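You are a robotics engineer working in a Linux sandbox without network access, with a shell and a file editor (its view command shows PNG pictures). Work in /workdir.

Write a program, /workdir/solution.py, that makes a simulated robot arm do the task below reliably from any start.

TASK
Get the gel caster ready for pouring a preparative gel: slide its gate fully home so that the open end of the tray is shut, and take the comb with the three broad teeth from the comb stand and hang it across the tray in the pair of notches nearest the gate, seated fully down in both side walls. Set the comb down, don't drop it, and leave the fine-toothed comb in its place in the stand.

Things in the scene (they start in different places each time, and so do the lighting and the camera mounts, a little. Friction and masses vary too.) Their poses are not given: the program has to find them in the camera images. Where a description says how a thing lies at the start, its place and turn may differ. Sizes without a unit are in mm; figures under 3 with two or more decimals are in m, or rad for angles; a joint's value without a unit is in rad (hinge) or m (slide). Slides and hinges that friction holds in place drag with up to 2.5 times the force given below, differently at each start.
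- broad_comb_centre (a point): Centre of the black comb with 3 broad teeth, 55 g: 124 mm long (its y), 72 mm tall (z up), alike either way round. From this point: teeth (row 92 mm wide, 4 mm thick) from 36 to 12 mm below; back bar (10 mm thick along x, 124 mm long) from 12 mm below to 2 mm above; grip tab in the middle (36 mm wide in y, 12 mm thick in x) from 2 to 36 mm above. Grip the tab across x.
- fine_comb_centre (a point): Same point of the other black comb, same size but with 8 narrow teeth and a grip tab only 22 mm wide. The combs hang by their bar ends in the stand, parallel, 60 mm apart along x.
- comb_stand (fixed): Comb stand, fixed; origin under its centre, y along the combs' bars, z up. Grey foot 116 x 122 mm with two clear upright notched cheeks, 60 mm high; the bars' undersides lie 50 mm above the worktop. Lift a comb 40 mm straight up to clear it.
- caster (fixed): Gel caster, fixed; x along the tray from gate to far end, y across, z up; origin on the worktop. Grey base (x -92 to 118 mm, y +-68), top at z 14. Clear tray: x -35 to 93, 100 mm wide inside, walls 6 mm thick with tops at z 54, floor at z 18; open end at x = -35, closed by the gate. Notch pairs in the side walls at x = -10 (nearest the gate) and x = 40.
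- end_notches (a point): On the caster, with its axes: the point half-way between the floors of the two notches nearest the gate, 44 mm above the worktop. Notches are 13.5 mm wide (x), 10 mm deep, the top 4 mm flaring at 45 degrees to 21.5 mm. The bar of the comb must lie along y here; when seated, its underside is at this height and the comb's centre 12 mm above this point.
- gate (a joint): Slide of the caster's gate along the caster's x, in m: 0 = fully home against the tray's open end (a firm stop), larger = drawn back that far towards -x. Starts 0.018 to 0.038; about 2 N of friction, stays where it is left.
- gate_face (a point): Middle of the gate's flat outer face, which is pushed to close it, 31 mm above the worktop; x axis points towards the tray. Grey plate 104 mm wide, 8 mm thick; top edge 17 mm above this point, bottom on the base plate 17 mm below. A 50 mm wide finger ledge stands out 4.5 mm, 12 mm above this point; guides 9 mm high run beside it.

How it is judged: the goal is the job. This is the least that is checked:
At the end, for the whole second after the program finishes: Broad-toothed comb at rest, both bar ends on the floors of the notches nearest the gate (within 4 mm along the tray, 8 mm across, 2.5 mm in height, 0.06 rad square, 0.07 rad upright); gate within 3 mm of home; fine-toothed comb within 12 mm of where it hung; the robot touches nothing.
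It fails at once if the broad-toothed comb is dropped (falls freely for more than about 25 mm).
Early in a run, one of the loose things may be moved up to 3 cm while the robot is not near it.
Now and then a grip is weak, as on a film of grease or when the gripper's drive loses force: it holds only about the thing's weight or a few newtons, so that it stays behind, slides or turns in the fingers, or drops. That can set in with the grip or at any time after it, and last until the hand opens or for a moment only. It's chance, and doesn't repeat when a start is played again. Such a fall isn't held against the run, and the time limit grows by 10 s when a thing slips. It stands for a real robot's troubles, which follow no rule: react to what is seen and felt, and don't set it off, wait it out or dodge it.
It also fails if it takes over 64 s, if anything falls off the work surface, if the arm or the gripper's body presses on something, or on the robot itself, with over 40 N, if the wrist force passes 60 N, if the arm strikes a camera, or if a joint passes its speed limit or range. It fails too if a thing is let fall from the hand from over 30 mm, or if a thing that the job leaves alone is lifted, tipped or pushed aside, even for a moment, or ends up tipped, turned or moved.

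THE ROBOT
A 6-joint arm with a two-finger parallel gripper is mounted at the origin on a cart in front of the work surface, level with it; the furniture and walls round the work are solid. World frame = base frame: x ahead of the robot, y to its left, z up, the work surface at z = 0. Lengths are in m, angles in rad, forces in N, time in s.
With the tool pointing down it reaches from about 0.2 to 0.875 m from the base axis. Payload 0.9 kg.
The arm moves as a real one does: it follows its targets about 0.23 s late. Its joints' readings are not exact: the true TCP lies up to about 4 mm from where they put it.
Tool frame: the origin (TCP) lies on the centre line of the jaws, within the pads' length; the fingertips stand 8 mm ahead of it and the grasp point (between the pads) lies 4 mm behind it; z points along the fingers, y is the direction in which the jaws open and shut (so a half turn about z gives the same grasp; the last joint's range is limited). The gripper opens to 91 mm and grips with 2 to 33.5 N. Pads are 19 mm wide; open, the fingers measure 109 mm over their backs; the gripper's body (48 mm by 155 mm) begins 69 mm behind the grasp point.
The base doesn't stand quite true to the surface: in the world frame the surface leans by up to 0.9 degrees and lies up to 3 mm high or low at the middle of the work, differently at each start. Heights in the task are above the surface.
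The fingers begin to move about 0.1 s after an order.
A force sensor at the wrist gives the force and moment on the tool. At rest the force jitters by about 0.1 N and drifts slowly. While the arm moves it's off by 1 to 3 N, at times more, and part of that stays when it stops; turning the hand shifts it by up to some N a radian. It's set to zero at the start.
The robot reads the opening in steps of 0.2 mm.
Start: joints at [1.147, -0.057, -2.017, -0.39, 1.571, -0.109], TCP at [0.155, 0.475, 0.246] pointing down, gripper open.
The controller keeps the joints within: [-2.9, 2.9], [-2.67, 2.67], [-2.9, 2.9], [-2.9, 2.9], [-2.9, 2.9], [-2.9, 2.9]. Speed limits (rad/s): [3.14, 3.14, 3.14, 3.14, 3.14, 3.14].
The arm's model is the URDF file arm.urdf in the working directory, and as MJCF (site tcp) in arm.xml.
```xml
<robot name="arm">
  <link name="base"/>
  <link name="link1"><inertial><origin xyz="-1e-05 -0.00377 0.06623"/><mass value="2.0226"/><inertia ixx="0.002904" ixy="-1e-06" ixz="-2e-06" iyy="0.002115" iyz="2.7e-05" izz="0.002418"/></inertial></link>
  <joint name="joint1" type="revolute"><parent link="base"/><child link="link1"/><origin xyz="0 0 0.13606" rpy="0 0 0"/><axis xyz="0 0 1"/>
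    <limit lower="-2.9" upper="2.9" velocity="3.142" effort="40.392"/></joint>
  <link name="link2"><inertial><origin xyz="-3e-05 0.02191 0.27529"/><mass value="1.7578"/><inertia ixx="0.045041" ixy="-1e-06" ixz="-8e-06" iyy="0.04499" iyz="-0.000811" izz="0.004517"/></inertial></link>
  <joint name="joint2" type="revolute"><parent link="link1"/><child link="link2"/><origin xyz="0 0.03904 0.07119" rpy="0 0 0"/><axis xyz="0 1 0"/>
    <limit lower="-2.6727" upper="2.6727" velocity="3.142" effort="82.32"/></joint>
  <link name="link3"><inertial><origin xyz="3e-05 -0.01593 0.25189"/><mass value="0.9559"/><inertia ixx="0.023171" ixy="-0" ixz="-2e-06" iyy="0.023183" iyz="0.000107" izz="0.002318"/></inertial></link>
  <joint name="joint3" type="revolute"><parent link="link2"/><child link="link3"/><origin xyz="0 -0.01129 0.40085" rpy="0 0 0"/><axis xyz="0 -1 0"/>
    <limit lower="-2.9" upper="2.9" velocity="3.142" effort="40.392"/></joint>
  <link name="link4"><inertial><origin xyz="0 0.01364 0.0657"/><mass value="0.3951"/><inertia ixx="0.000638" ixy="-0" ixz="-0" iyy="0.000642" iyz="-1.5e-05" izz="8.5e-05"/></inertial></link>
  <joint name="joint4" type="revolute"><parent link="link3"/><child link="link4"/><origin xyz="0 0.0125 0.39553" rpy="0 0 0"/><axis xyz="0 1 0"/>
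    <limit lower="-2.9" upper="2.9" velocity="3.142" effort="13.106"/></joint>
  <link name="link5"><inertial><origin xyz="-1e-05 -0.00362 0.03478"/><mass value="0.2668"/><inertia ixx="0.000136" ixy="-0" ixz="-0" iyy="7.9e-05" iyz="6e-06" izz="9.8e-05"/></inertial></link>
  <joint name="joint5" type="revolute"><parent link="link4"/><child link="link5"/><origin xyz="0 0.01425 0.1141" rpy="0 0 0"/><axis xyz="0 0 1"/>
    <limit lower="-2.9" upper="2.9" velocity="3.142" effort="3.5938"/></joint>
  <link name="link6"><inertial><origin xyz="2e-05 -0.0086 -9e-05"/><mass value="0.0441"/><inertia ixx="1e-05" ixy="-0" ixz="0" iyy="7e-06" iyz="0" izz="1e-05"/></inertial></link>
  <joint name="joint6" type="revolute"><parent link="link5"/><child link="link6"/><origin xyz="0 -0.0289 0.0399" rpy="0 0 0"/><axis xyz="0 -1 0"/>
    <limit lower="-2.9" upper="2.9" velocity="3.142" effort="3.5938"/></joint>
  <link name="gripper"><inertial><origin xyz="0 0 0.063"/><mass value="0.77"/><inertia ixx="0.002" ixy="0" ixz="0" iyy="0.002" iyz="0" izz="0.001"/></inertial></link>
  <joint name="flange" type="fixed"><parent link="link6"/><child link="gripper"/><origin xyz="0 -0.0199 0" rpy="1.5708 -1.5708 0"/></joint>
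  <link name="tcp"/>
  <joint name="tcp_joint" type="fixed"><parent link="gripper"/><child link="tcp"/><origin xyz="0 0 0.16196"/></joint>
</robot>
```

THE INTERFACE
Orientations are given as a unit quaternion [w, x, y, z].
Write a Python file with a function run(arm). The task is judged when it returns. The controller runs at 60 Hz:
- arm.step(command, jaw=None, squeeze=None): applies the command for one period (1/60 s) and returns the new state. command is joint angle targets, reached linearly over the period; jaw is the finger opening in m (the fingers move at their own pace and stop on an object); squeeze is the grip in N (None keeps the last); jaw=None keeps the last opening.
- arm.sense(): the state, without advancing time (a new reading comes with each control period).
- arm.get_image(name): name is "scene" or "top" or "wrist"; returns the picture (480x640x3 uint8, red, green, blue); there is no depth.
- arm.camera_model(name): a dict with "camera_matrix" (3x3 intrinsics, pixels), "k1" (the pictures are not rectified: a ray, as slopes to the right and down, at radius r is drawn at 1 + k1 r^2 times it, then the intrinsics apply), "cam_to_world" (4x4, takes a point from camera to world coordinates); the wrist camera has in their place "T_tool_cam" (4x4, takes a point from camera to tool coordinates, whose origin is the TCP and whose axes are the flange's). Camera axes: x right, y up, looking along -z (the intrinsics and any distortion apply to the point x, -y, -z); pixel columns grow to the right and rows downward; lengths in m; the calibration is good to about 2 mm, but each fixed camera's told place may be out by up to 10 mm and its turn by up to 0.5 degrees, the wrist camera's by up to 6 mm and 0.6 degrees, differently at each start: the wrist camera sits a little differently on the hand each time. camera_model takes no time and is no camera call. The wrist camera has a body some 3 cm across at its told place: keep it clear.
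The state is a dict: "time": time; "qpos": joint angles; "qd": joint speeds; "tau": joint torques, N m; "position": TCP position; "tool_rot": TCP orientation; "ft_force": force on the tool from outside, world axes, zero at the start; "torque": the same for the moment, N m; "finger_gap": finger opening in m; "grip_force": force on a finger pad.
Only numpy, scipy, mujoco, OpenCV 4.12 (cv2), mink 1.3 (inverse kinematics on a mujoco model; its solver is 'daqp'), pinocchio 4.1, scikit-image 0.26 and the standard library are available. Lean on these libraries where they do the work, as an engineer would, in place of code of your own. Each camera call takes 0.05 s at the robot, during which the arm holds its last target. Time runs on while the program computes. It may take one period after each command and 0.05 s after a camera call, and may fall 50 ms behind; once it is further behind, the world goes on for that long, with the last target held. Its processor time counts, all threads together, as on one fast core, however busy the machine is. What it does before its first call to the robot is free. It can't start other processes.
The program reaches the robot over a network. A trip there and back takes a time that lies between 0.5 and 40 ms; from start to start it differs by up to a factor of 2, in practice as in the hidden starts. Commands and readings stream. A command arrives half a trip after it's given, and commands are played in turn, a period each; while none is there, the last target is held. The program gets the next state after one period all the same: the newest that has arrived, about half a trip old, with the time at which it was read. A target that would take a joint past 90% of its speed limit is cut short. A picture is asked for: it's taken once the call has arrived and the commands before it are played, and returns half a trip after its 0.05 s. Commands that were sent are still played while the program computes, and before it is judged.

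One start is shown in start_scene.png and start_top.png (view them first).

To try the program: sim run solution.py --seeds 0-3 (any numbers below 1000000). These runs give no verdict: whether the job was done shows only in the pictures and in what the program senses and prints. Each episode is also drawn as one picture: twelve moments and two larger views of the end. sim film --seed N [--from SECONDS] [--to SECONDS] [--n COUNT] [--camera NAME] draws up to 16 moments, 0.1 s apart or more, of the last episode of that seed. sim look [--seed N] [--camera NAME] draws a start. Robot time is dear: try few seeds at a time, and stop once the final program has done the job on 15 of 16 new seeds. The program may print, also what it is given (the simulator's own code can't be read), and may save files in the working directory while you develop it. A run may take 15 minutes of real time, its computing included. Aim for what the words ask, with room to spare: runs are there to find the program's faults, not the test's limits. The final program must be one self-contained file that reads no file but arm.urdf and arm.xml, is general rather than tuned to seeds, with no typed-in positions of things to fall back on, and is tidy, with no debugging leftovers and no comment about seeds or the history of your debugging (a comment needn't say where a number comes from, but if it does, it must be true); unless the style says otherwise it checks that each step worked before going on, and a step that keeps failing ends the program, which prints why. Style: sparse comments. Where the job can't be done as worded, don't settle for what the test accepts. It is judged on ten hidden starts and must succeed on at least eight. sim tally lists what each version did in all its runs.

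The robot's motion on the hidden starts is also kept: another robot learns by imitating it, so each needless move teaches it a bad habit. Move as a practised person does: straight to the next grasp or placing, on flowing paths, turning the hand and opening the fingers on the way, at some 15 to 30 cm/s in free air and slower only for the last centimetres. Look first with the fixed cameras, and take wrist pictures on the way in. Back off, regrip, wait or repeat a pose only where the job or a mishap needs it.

View /workdir/start_scene.png

View /workdir/start_top.png

```bash
cd /workdir; ls -la; cat arm.xml; sim --help; sim run --help; nproc; python -V
```

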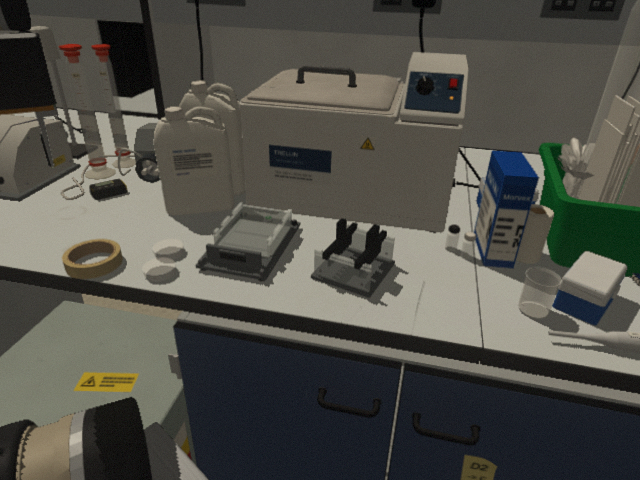

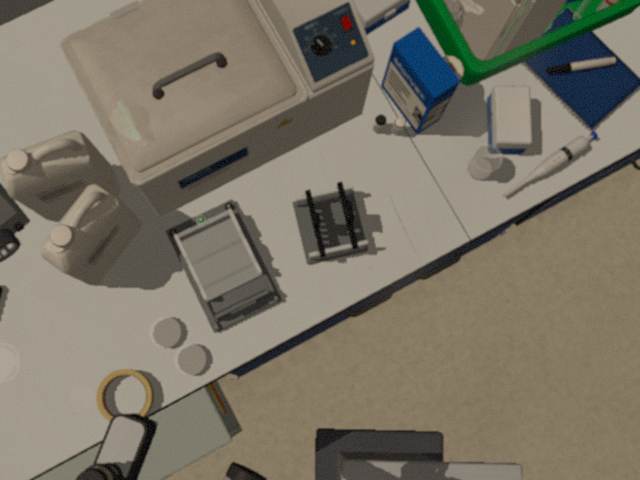

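```text
total 1016
drwxr-xr-x  3 agent agent   4096 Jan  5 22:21 .
drwxr-xr-x 23 root  root    4096 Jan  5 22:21 ..
-rw-r--r--  1 agent agent   3027 Jan  1  1970 arm.urdf
-rw-r--r--  1 agent agent   2070 Jan  1  1970 arm.xml
drwxr-xr-x  2 agent agent   4096 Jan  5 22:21 pics
-rw-r--r--  1 agent agent 504758 Jan  1  1970 start_scene.png
-rw-r--r--  1 agent agent 509100 Jan  1  1970 start_top.png
<mujoco model="arm">
  <compiler angle="radian" eulerseq="XYZ"/>
  <worldbody>
    <body name="link1" pos="0 0 0.13606" euler="0 0 0">
      <joint name="joint1" axis="0 0 1" range="-2.9 2.9" armature="0.183"/>
      <inertial pos="-1e-05 -0.00377 0.06623" mass="2.0226" fullinertia="0.002904 0.002115 0.002418 -1e-06 -2e-06 2.7e-05"/>
      <body name="link2" pos="0 0.03904 0.07119" euler="0 0 0">
        <joint name="joint2" axis="0 1 0" range="-2.6727 2.6727" armature="0.322"/>
        <inertial pos="-3e-05 0.02191 0.27529" mass="1.7578" fullinertia="0.045041 0.04499 0.004517 -1e-06 -8e-06 -0.000811"/>
        <body name="link3" pos="0 -0.01129 0.40085" euler="0 0 0">
          <joint name="joint3" axis="0 -1 0" range="-2.9 2.9" armature="0.103"/>
          <inertial pos="3e-05 -0.01593 0.25189" mass="0.9559" fullinertia="0.023171 0.023183 0.002318 -0 -2e-06 0.000107"/>
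          <body name="link4" pos="0 0.0125 0.39553" euler="0 0 0">
            <joint name="joint4" axis="0 1 0" range="-2.9 2.9" armature="0.0243"/>
            <inertial pos="0 0.01364 0.0657" mass="0.3951" fullinertia="0.000638 0.000642 8.5e-05 -0 -0 -1.5e-05"/>
            <body name="link5" pos="0 0.01425 0.1141" euler="0 0 0">
              <joint name="joint5" axis="0 0 1" range="-2.9 2.9" armature="0.00705"/>
              <inertial pos="-1e-05 -0.00362 0.03478" mass="0.2668" fullinertia="0.000136 7.9e-05 9.8e-05 -0 -0 6e-06"/>
              <body name="link6" pos="0 -0.0289 0.0399" euler="0 0 0">
                <joint name="joint6" axis="0 -1 0" range="-2.9 2.9" armature="0.00328"/>
                <inertial pos="2e-05 -0.0086 -9e-05" mass="0.0441" fullinertia="1e-05 7e-06 1e-05 -0 0 0"/>
                <body name="gripper" pos="0 -0.0199 0" euler="1.5708 -1.5708 0">
                  <inertial pos="0 0 0.063" mass="0.77" diaginertia="0.002 0.002 0.001"/>
                  <site name="tcp" pos="0 0 0.16196"/>
                </body>
              </body>
            </body>
          </body>
        </body>
      </body>
    </body>
  </worldbody>
</mujoco>usage: sim [-h] {run,look,film,tally} ...

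positional arguments:
  {run,look,film,tally}

options:
  -h, --help            show this help message and exit
usage: sim run [-h] [--seeds SEEDS] [--film] program

positional arguments:
  program

options:
  -h, --help     show this help message and exit
  --seeds SEEDS
  --film
4
Python 3.13.15
```

```bash
cd /workdir; sim look --help; sim film --help; for s in 1 2 3 4 5 6; do sim look --seed $s --camera top; done; sim look --seed 1 --camera wrist; sim look --seed 1; ls pics; sim tally
```

```text
usage: sim look [-h] [--seed SEED] [--camera CAMERA]

options:
  -h, --help       show this help message and exit
  --seed SEED
  --camera CAMERA
usage: sim film [-h] [--seed SEED] [--from START] [--to STOP] [--n N]
                [--camera CAMERA]

options:
  -h, --help       show this help message and exit
  --seed SEED
  --from START
  --to STOP
  --n N
  --camera CAMERA
picture: /workdir/pics/look_1.png
picture: /workdir/pics/look_2.png
picture: /workdir/pics/look_3.png
picture: /workdir/pics/look_4.png
picture: /workdir/pics/look_5.png
picture: /workdir/pics/look_6.png
picture: /workdir/pics/look_7.png
picture: /workdir/pics/look_8.png
look_1.png
look_2.png
look_3.png
look_4.png
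look_5.png
look_6.png
look_7.png
look_8.png
no runs yet
```

```bash
cd /workdir; python -c "
import cv2,numpy as np
I=[cv2.imread(f'pics/look_{i}.png') for i in range(1,9)]
print([i.shape for i in I])
cv2.imwrite('m.png',np.vstack([np.hstack(I[0:3]),np.hstack(I[3:6])]))"
```

View /workdir/m.png

View /workdir/pics/look_7.png

```text
[(480, 640, 3), (480, 640, 3), (480, 640, 3), (480, 640, 3), (480, 640, 3), (480, 640, 3), (480, 640, 3), (480, 640, 3)]
```

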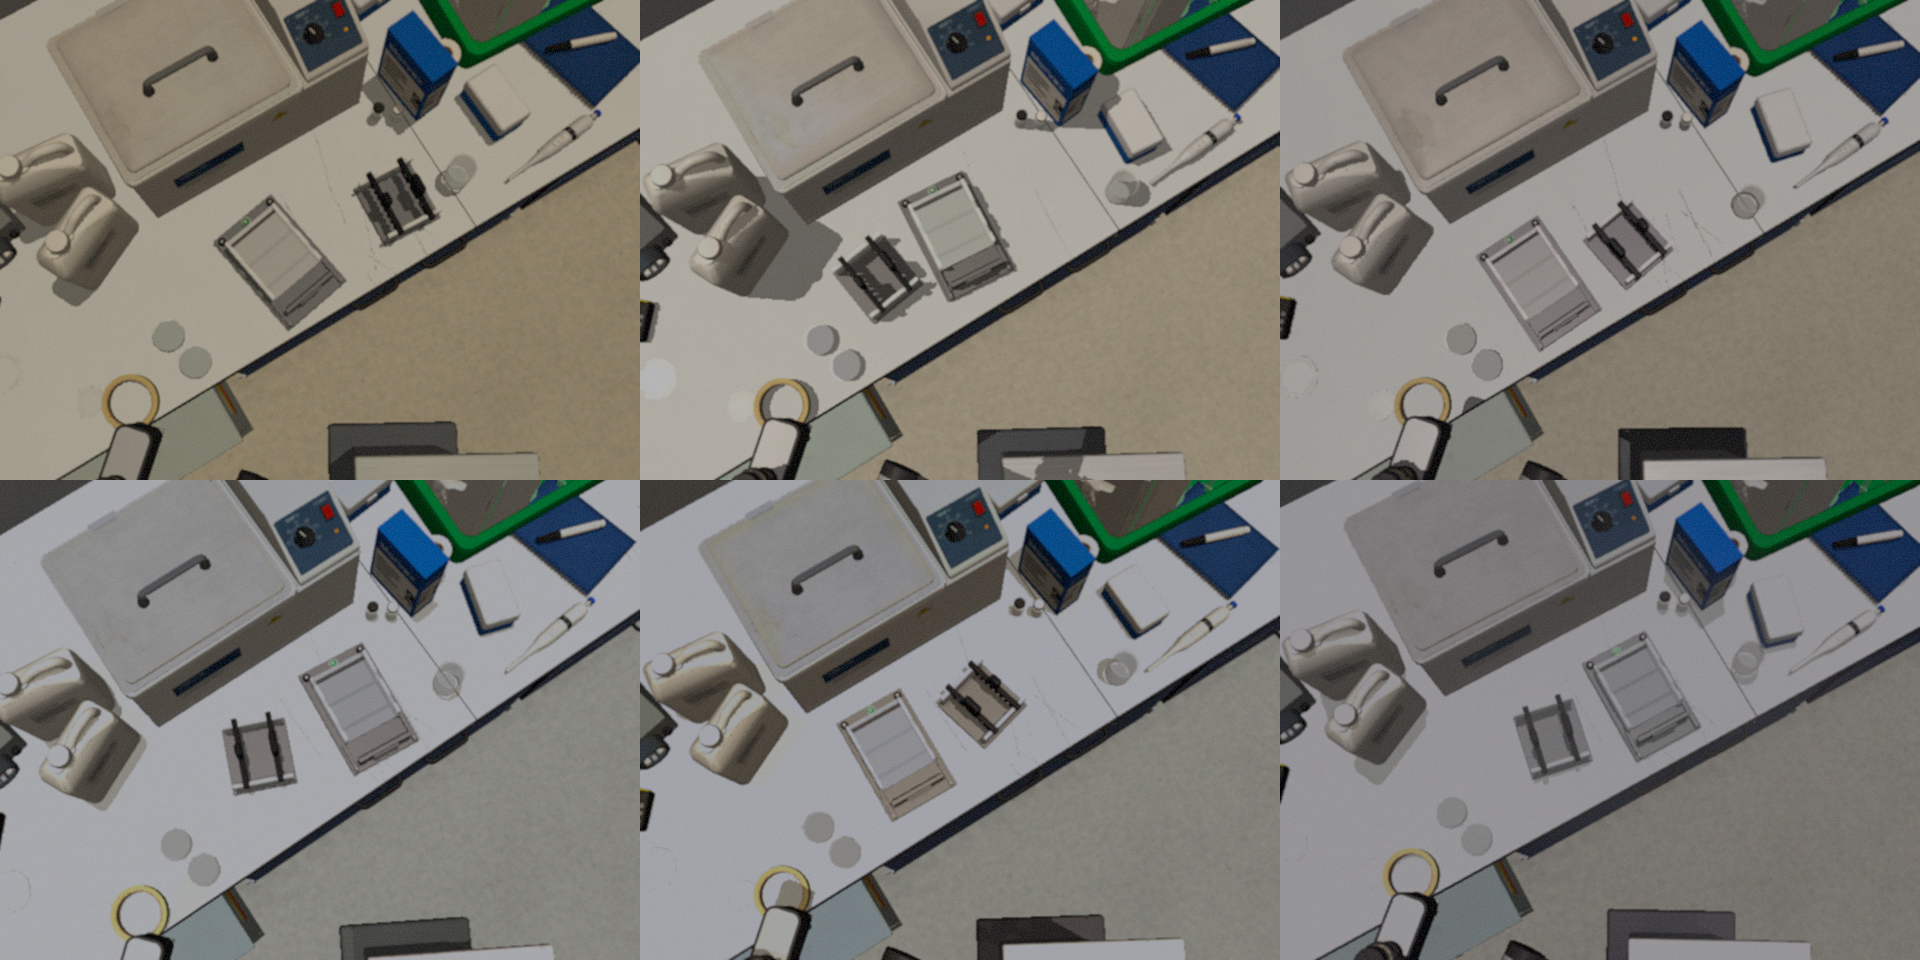

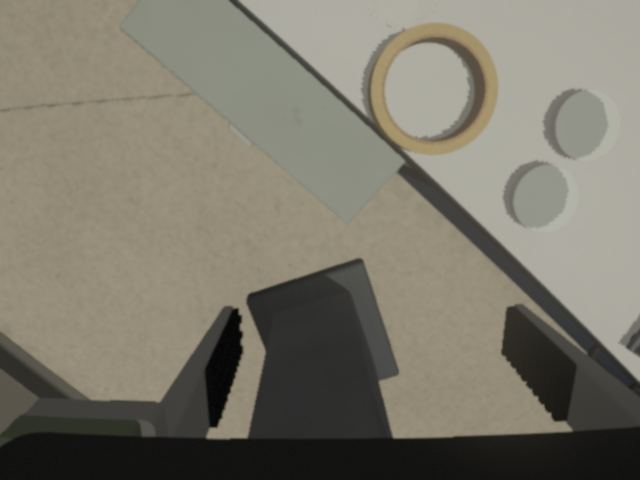

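```bash
cd /workdir; mkdir -p data; cat > probe0.py <<'E'
import numpy as np, pickle, time, os
def run(arm):
    np.set_printoptions(precision=4,suppress=True)
    d={}
    for n in ('scene','top','wrist'):
        m=arm.camera_model(n); print(n,m); d[n]=(m,arm.get_image(n))
    print(arm.sense())
    pickle.dump(d,open('/workdir/data/p0_%d.pkl'%(time.time()*1000),'wb'))
E
time sim run probe0.py --seeds 0-1; ls data pics
```

```text
seed 0: ran (1.53 s)
  peaks (forces smoothed over 0.04 s; joint_speed as a share of its limit): {'wrist_N': 0.01, 'joint_speed': 0.0}
  printed:
    scene {'camera_matrix': array([[472.6874,   0.    , 315.4635],
           [  0.    , 472.6874, 233.9108],
           [  0.    ,   0.    ,   1.    ]]), 'k1': 0.03207150729997935, 'cam_to_world': array([[ 0.6981,  0.3924, -0.5989,  0.0041],
           [-0.715 ,  0.338 , -0.612 , -0.2842],
           [-0.0377,  0.8555,  0.5165,  0.5021],
           [ 0.    ,  0.    ,  0.    ,  1.    ]])}
    top {'camera_matrix': array([[760.1246,   0.    , 307.3398],
           [  0.    , 760.1246, 250.6641],
           [  0.    ,   0.    ,   1.    ]]), 'k1': -0.013388485836698672, 'cam_to_world': array([[-0.0074,  0.9798, -0.2001,  0.2685],
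           [-0.9999, -0.0088, -0.006 ,  0.2502],
           [-0.0076,  0.2   ,  0.9798,  1.3595],
           [ 0.    ,  0.    ,  0.    ,  1.    ]])}
    wrist {'camera_matrix': array([[465.6126,   0.    , 319.3734],
           [  0.    , 465.6126, 244.5997],
           [  0.    ,   0.    ,   1.    ]]), 'k1': -0.09994633964209997, 'T_tool_cam': array([[-0.0002,  0.9688,  0.2477,  0.0661],
           [ 1.    ,  0.    ,  0.0006, -0.023 ],
           [ 0.0006,  0.2477, -0.9688, -0.1417],
           [ 0.    ,  0.    ,  0.    ,  1.    ]])}
    {'time': 0.225, 'qpos': array([ 1.1481, -0.0549, -2.0174, -0.3868,  1.5736, -0.1092]), 'qd': array([-0.0003,  0.0006,  0.0005,  0.0003, -0.0006,  0.0005]), 'tau': array([-0.0298, -8.56  , 10.3272, -1.9795, -0.0323, -0.0253]), 'position': array([0.1534, 0.4754, 0.245 ]), 'tool_rot': array([-0.    ,  0.8088,  0.5881, -0.0028]), 'ft_force': array([ 0.2429,  0.026 , -0.1651]), 'torque': array([ 0.0025, -0.0007,  0.0014]), 'grip_force': 0.0, 'finger_gap': 0.09108}
seed 1: ran (1.5 s)
  peaks (forces smoothed over 0.04 s; joint_speed as a share of its limit): {'wrist_N': 0.01, 'joint_speed': 0.0}
  printed:
    scene {'camera_matrix': array([[472.6874,   0.    , 315.4635],
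           [  0.    , 472.6874, 233.9108],
           [  0.    ,   0.    ,   1.    ]]), 'k1': 0.03207150729997935, 'cam_to_world': array([[ 0.7021,  0.3814, -0.6013,  0.0282],
           [-0.7119,  0.3613, -0.6021, -0.26  ],
           [-0.0124,  0.8509,  0.5252,  0.5089],
           [ 0.    ,  0.    ,  0.    ,  1.    ]])}
    top {'camera_matrix': array([[760.1246,   0.    , 307.3398],
           [  0.    , 760.1246, 250.6641],
           [  0.    ,   0.    ,   1.    ]]), 'k1': -0.013388485836698672, 'cam_to_world': array([[-0.0189,  0.9862, -0.1644,  0.2797],
           [-0.9998, -0.0183,  0.0049,  0.2535],
           [ 0.0018,  0.1644,  0.9864,  1.3519],
           [ 0.    ,  0.    ,  0.    ,  1.    ]])}
    wrist {'camera_matrix': array([[465.6126,   0.    , 319.3734],
           [  0.    , 465.6126, 244.5997],
           [  0.    ,   0.    ,   1.    ]]), 'k1': -0.09994633964209997, 'T_tool_cam': array([[-0.0002,  0.9688,  0.2477,  0.0661],
           [ 1.    ,  0.    ,  0.0006, -0.023 ],
           [ 0.0006,  0.2477, -0.9688, -0.1417],
           [ 0.    ,  0.    ,  0.    ,  1.    ]])}
    {'time': 0.1917, 'qpos': array([ 1.1481, -0.0549, -2.0174, -0.3868,  1.5739, -0.1094]), 'qd': array([-0.0002, -0.0004,  0.001 , -0.0011,  0.0001, -0.0007]), 'tau': array([-0.1278, -8.3607, 10.3674, -1.949 , -0.0135, -0.0281]), 'position': array([0.1534, 0.4755, 0.245 ]), 'tool_rot': array([-0.0001,  0.8087,  0.5881, -0.0029]), 'ft_force': array([ 0.0394, -0.0144, -0.1054]), 'torque': array([ 0.0013, -0.0013,  0.001 ]), 'grip_force': 0.0, 'finger_gap': 0.09108}
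2 run
data:
p0_1799187910084.pkl
p0_1799187910558.pkl

pics:
look_1.png
look_2.png
look_3.png
look_4.png
look_5.png
look_6.png
look_7.png
look_8.png

real	0m3.196s
user	0m0.022s
sys	0m0.007s
```

```bash
cd /workdir; cat > tools.py <<'E'
import numpy as np, cv2, pickle, glob
def proj(m,T,P):
    P=np.asarray(P,float); c=(P-T[:3,3])@T[:3,:3]
    x=c[...,0]/-c[...,2]; y=c[...,1]/c[...,2]; s=1+m['k1']*(x*x+y*y); K=m['camera_matrix']
    return np.stack([K[0,0]*x*s+K[0,2],K[1,1]*y*s+K[1,2]],-1)
def ortho(m,T,img,x0,x1,y0,y1,z,res):
    X,Y=np.meshgrid(np.arange(x1,x0,-res),np.arange(y1,y0,-res),indexing='ij')
    uv=proj(m,T,np.stack([X,Y,X*0+z],-1)).astype(np.float32)
    return cv2.remap(img,uv[...,0],uv[...,1],cv2.INTER_CUBIC)
E
python -c "
from tools import *
o=[]
for f in sorted(glob.glob('data/p0*')):
    d=pickle.load(open(f,'rb')); m,i=d['top']
    o.append(ortho(m,m['cam_to_world'],i,.25,.85,-.1,.6,.014,.00075)[...,::-1])
cv2.imwrite('m.png',np.hstack(o))"
```

View /workdir/m.png

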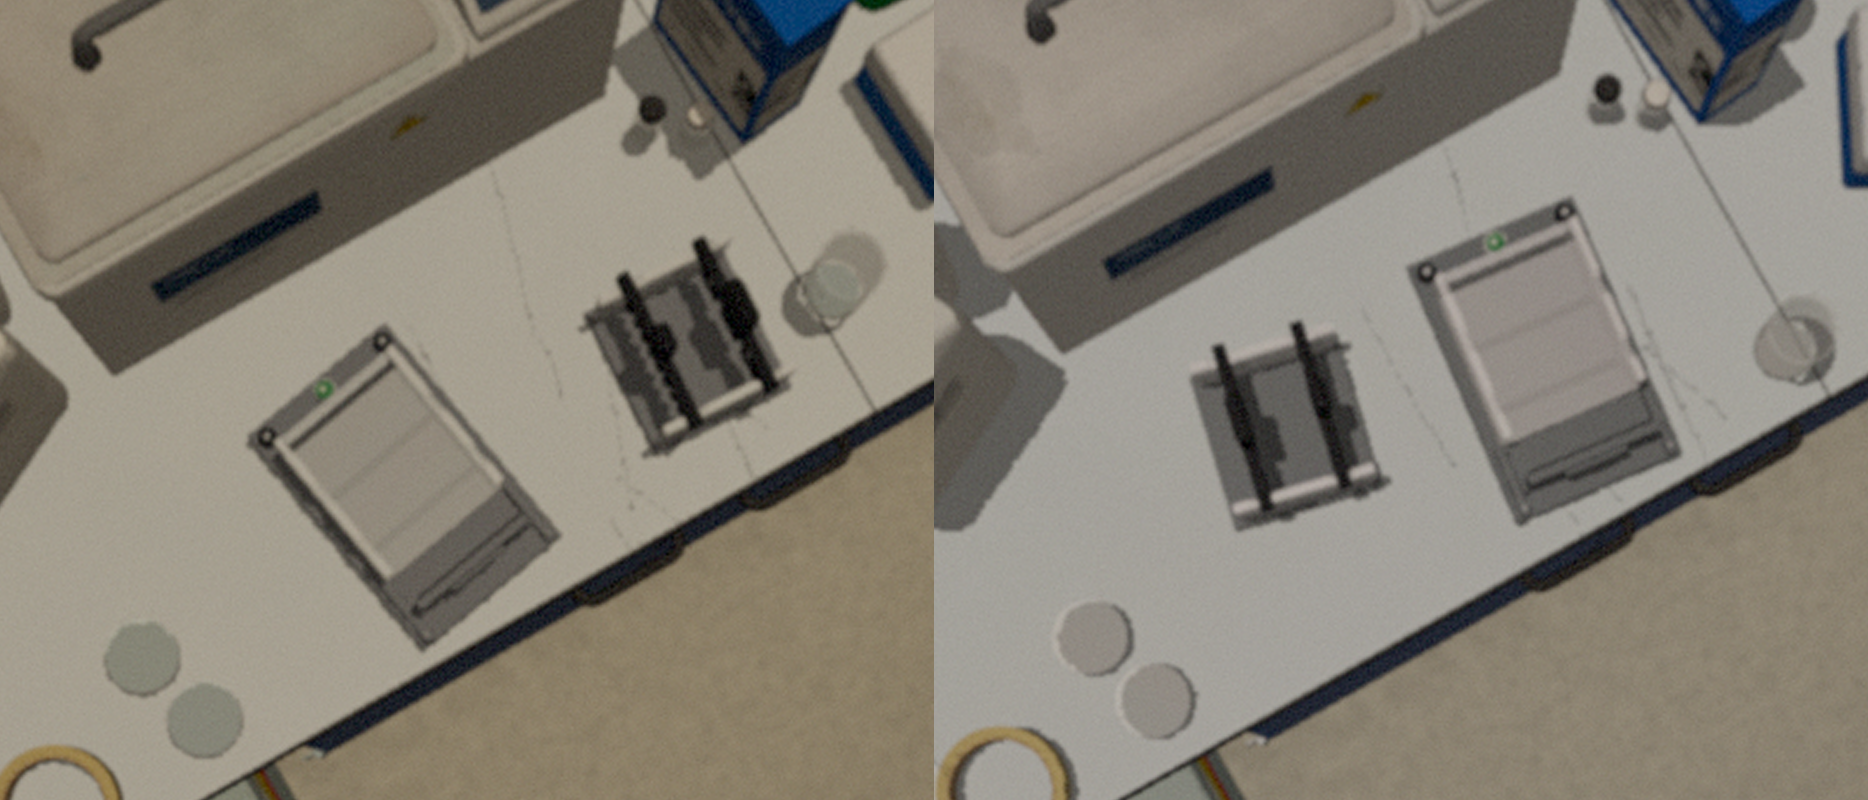

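```bash
cd /workdir; for s in $(seq 7 24); do sim look --seed $s --camera top >/dev/null; done; mkdir -p tops; for i in 1 2 3 4 5 6 $(seq 9 26); do cp pics/look_$i.png tops/; done
cat > coarse.py <<'E'
import numpy as np, cv2
from tools import proj
RES=.003
CASTER=[(-112,138,-88,88,1.),(-92,118,-68,68,.55),(-35,93,-56,56,.9),(97,113,-64,-48,.25),(97,113,48,64,.25)]
STAND=[(-78,78,-81,81,1.),(-58,58,-61,61,.55),(-37,-23,-62,62,.1),(23,37,-62,62,.1)]
def find(m,img,patches,z,yaws):
    xs=np.arange(.1,.95,RES); ys=np.arange(-.5,.85,RES)
    X,Y=np.meshgrid(xs,ys)
    uv=proj(m,m['cam_to_world'],np.stack([X,Y,X*0+z],-1)).astype(np.float32)
    g=cv2.GaussianBlur(cv2.cvtColor(img,cv2.COLOR_RGB2GRAY).astype(np.float32),(0,0),.7)
    o=cv2.remap(g,uv[...,0],uv[...,1],cv2.INTER_LINEAR,borderMode=cv2.BORDER_REPLICATE)
    n=int(np.hypot(patches[0][1],patches[0][3])/1000/RES)+1
    U,V=np.meshgrid(*[np.arange(-n,n+1)*RES*1000]*2)
    out=[]
    for a in yaws:
        x=U*np.cos(a)+V*np.sin(a); y=V*np.cos(a)-U*np.sin(a)
        t=np.zeros(U.shape,np.float32)
        for x0,x1,y0,y1,v in patches: t[(x>x0)&(x<x1)&(y>y0)&(y<y1)]=v
        k=(t>0).astype(np.float32); N=k.sum(); t=(t-t.sum()/N)*k; t/=np.linalg.norm(t)
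        s=cv2.filter2D(o,-1,t); mu=cv2.filter2D(o,-1,k); s2=cv2.filter2D(o*o,-1,k)
        sc=s/np.sqrt(np.maximum(s2-mu*mu/N,0)+N*25)
        _,v,_,(i,j)=cv2.minMaxLoc(sc); out.append((v,xs[i],ys[j],a))
    out.sort(reverse=True); b=out[0]
    sec=[c for c in out if np.hypot(c[1]-b[1],c[2]-b[2])>.05 or abs(np.angle(np.exp(1j*(c[3]-b[3]))))>.6]
    return np.array(b),np.array(sec[0])
if __name__=='__main__':
    import glob,pickle,time
    np.set_printoptions(precision=3,suppress=True)
    m=pickle.load(open(sorted(glob.glob('data/p0*'))[0],'rb'))['top'][0]
    O=[]
    for f in sorted(glob.glob('tops/*')):
        i=cv2.imread(f); t=time.time()
        c=find(m,i[...,::-1],CASTER,.018,np.radians(np.arange(-180,180,10))); s=find(m,i[...,::-1],STAND,.04,np.radians(np.arange(-180,0,10)))
        print(*c,*s,round(time.time()-t,2))
        O.append(cv2.resize(i[130:350,150:480],None,fx=1,fy=1))
    cv2.imwrite('m.png',np.vstack([np.hstack(O[k:k+6]) for k in range(0,24,6)]))
E
python coarse.py
```

View /workdir/m.png

```text
[0.783 0.475 0.289 0.698] [ 0.623  0.496  0.307 -2.443] [ 0.754  0.586  0.082 -1.047] [ 0.703  0.58   0.088 -2.618] 0.71
[0.597 0.562 0.118 0.698] [ 0.545  0.586  0.136 -2.443] [ 0.84   0.499  0.292 -1.222] [ 0.613  0.874  0.244 -2.618] 0.73
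[0.481 0.685 0.463 0.524] [ 0.461  0.949 -0.479 -1.571] [ 0.778  0.535  0.127 -0.873] [ 0.637  0.874  0.16  -2.793] 0.72
[0.643 0.565 0.16  0.524] [ 0.558  0.592  0.178 -2.618] [ 0.879  0.469  0.283 -1.222] [ 0.682  0.463  0.286 -2.793] 0.72
[0.689 0.508 0.145 0.349] [ 0.55   0.325  0.847 -3.142] [ 0.75   0.403  0.31  -1.571] [ 0.721  0.865  0.184 -1.222] 0.7
[0.678 0.466 0.328 0.349] [ 0.58   0.346  0.847 -3.142] [ 0.826  0.514  0.142 -1.396] [ 0.661  0.508  0.148 -2.967] 0.72
[0.762 0.484 0.346 0.524] [ 0.602  0.508  0.361 -2.618] [ 0.827  0.601  0.202 -1.047] [ 0.671  0.601  0.208 -2.618] 0.73
[0.785 0.43  0.376 0.698] [ 0.593  0.448  0.394 -2.443] [ 0.804  0.484  0.205 -0.698] [ 0.733  0.1    0.151 -3.142] 0.71
[0.65  0.547 0.097 0.349] [ 0.573  0.367  0.847 -3.142] [ 0.868  0.409  0.313 -1.222] [ 0.619  0.406  0.313 -2.793] 0.73
[0.668 0.463 0.364 0.524] [ 0.54   0.487  0.379 -2.618] [ 0.791  0.592  0.094 -1.222] [ 0.637  0.43   0.352 -2.618] 0.73
[0.769 0.583 0.151 0.524] [ 0.633  0.607  0.166 -2.618] [ 0.856  0.442  0.274 -0.873] [ 0.662  0.442  0.277 -2.443] 0.73
[0.728 0.52  0.223 0.524] [ 0.545  0.544  0.238 -2.618] [ 0.794  0.451  0.364 -0.873] [ 0.652  0.454  0.367 -2.443] 0.73
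[0.8   0.448 0.343 0.349] [ 0.628  0.475  0.352 -2.793] [ 0.819  0.58   0.154 -0.873] [ 0.659  0.874  0.169 -2.793] 0.72
[0.674 0.466 0.265 0.349] [ 0.535  0.496  0.274 -2.793] [ 0.824  0.562  0.079 -1.396] [ 0.688  0.559  0.085 -2.967] 0.72
[0.658 0.442 0.307 0.524] [ 0.505  0.469  0.322 -2.618] [ 0.713  0.589  0.199 -0.524] [ 0.675  0.58   0.196 -2.094] 0.72
[0.648 0.553 0.172 0.349] [ 0.519  0.58   0.181 -2.793] [ 0.832  0.493  0.307 -1.222] [ 0.709  0.49   0.31  -2.793] 0.72
[0.583 0.424 0.304 0.524] [ 0.531  0.451  0.319 -2.618] [ 0.838  0.559  0.094 -1.222] [ 0.681  0.856  0.193 -2.618] 0.72
[0.541 0.559 0.109 0.349] [ 0.48   0.355  0.847 -3.142] [ 0.74   0.493  0.34  -0.873] [ 0.658  0.883  0.199 -1.222] 0.73
[0.635 0.445 0.343 0.524] [ 0.568  0.469  0.358 -2.618] [ 0.807  0.496  0.19  -1.047] [ 0.635  0.409  0.325 -2.618] 0.72
[0.694 0.436 0.328 0.524] [ 0.604  0.46   0.343 -2.618] [ 0.842  0.514  0.175 -0.873] [ 0.62   0.508  0.175 -2.443] 0.74
[0.71  0.532 0.148 0.524] [ 0.623  0.556  0.163 -2.618] [ 0.887  0.457  0.334 -1.396] [ 0.677  0.865  0.229 -2.618] 0.75
[0.713 0.451 0.331 0.524] [ 0.612  0.478  0.346 -2.618] [ 0.792  0.553  0.184 -0.698] [ 0.641  0.868  0.22  -2.618] 0.74
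[0.64  0.553 0.142 0.524] [ 0.562  0.358  0.847 -3.142] [ 0.849  0.487  0.31  -1.222] [ 0.648  0.517  0.133 -2.618] 0.78
[0.723 0.505 0.286 0.524] [ 0.629  0.529  0.301 -2.618] [ 0.843  0.577  0.124 -1.396] [ 0.666  0.577  0.127 -2.967] 0.75
```

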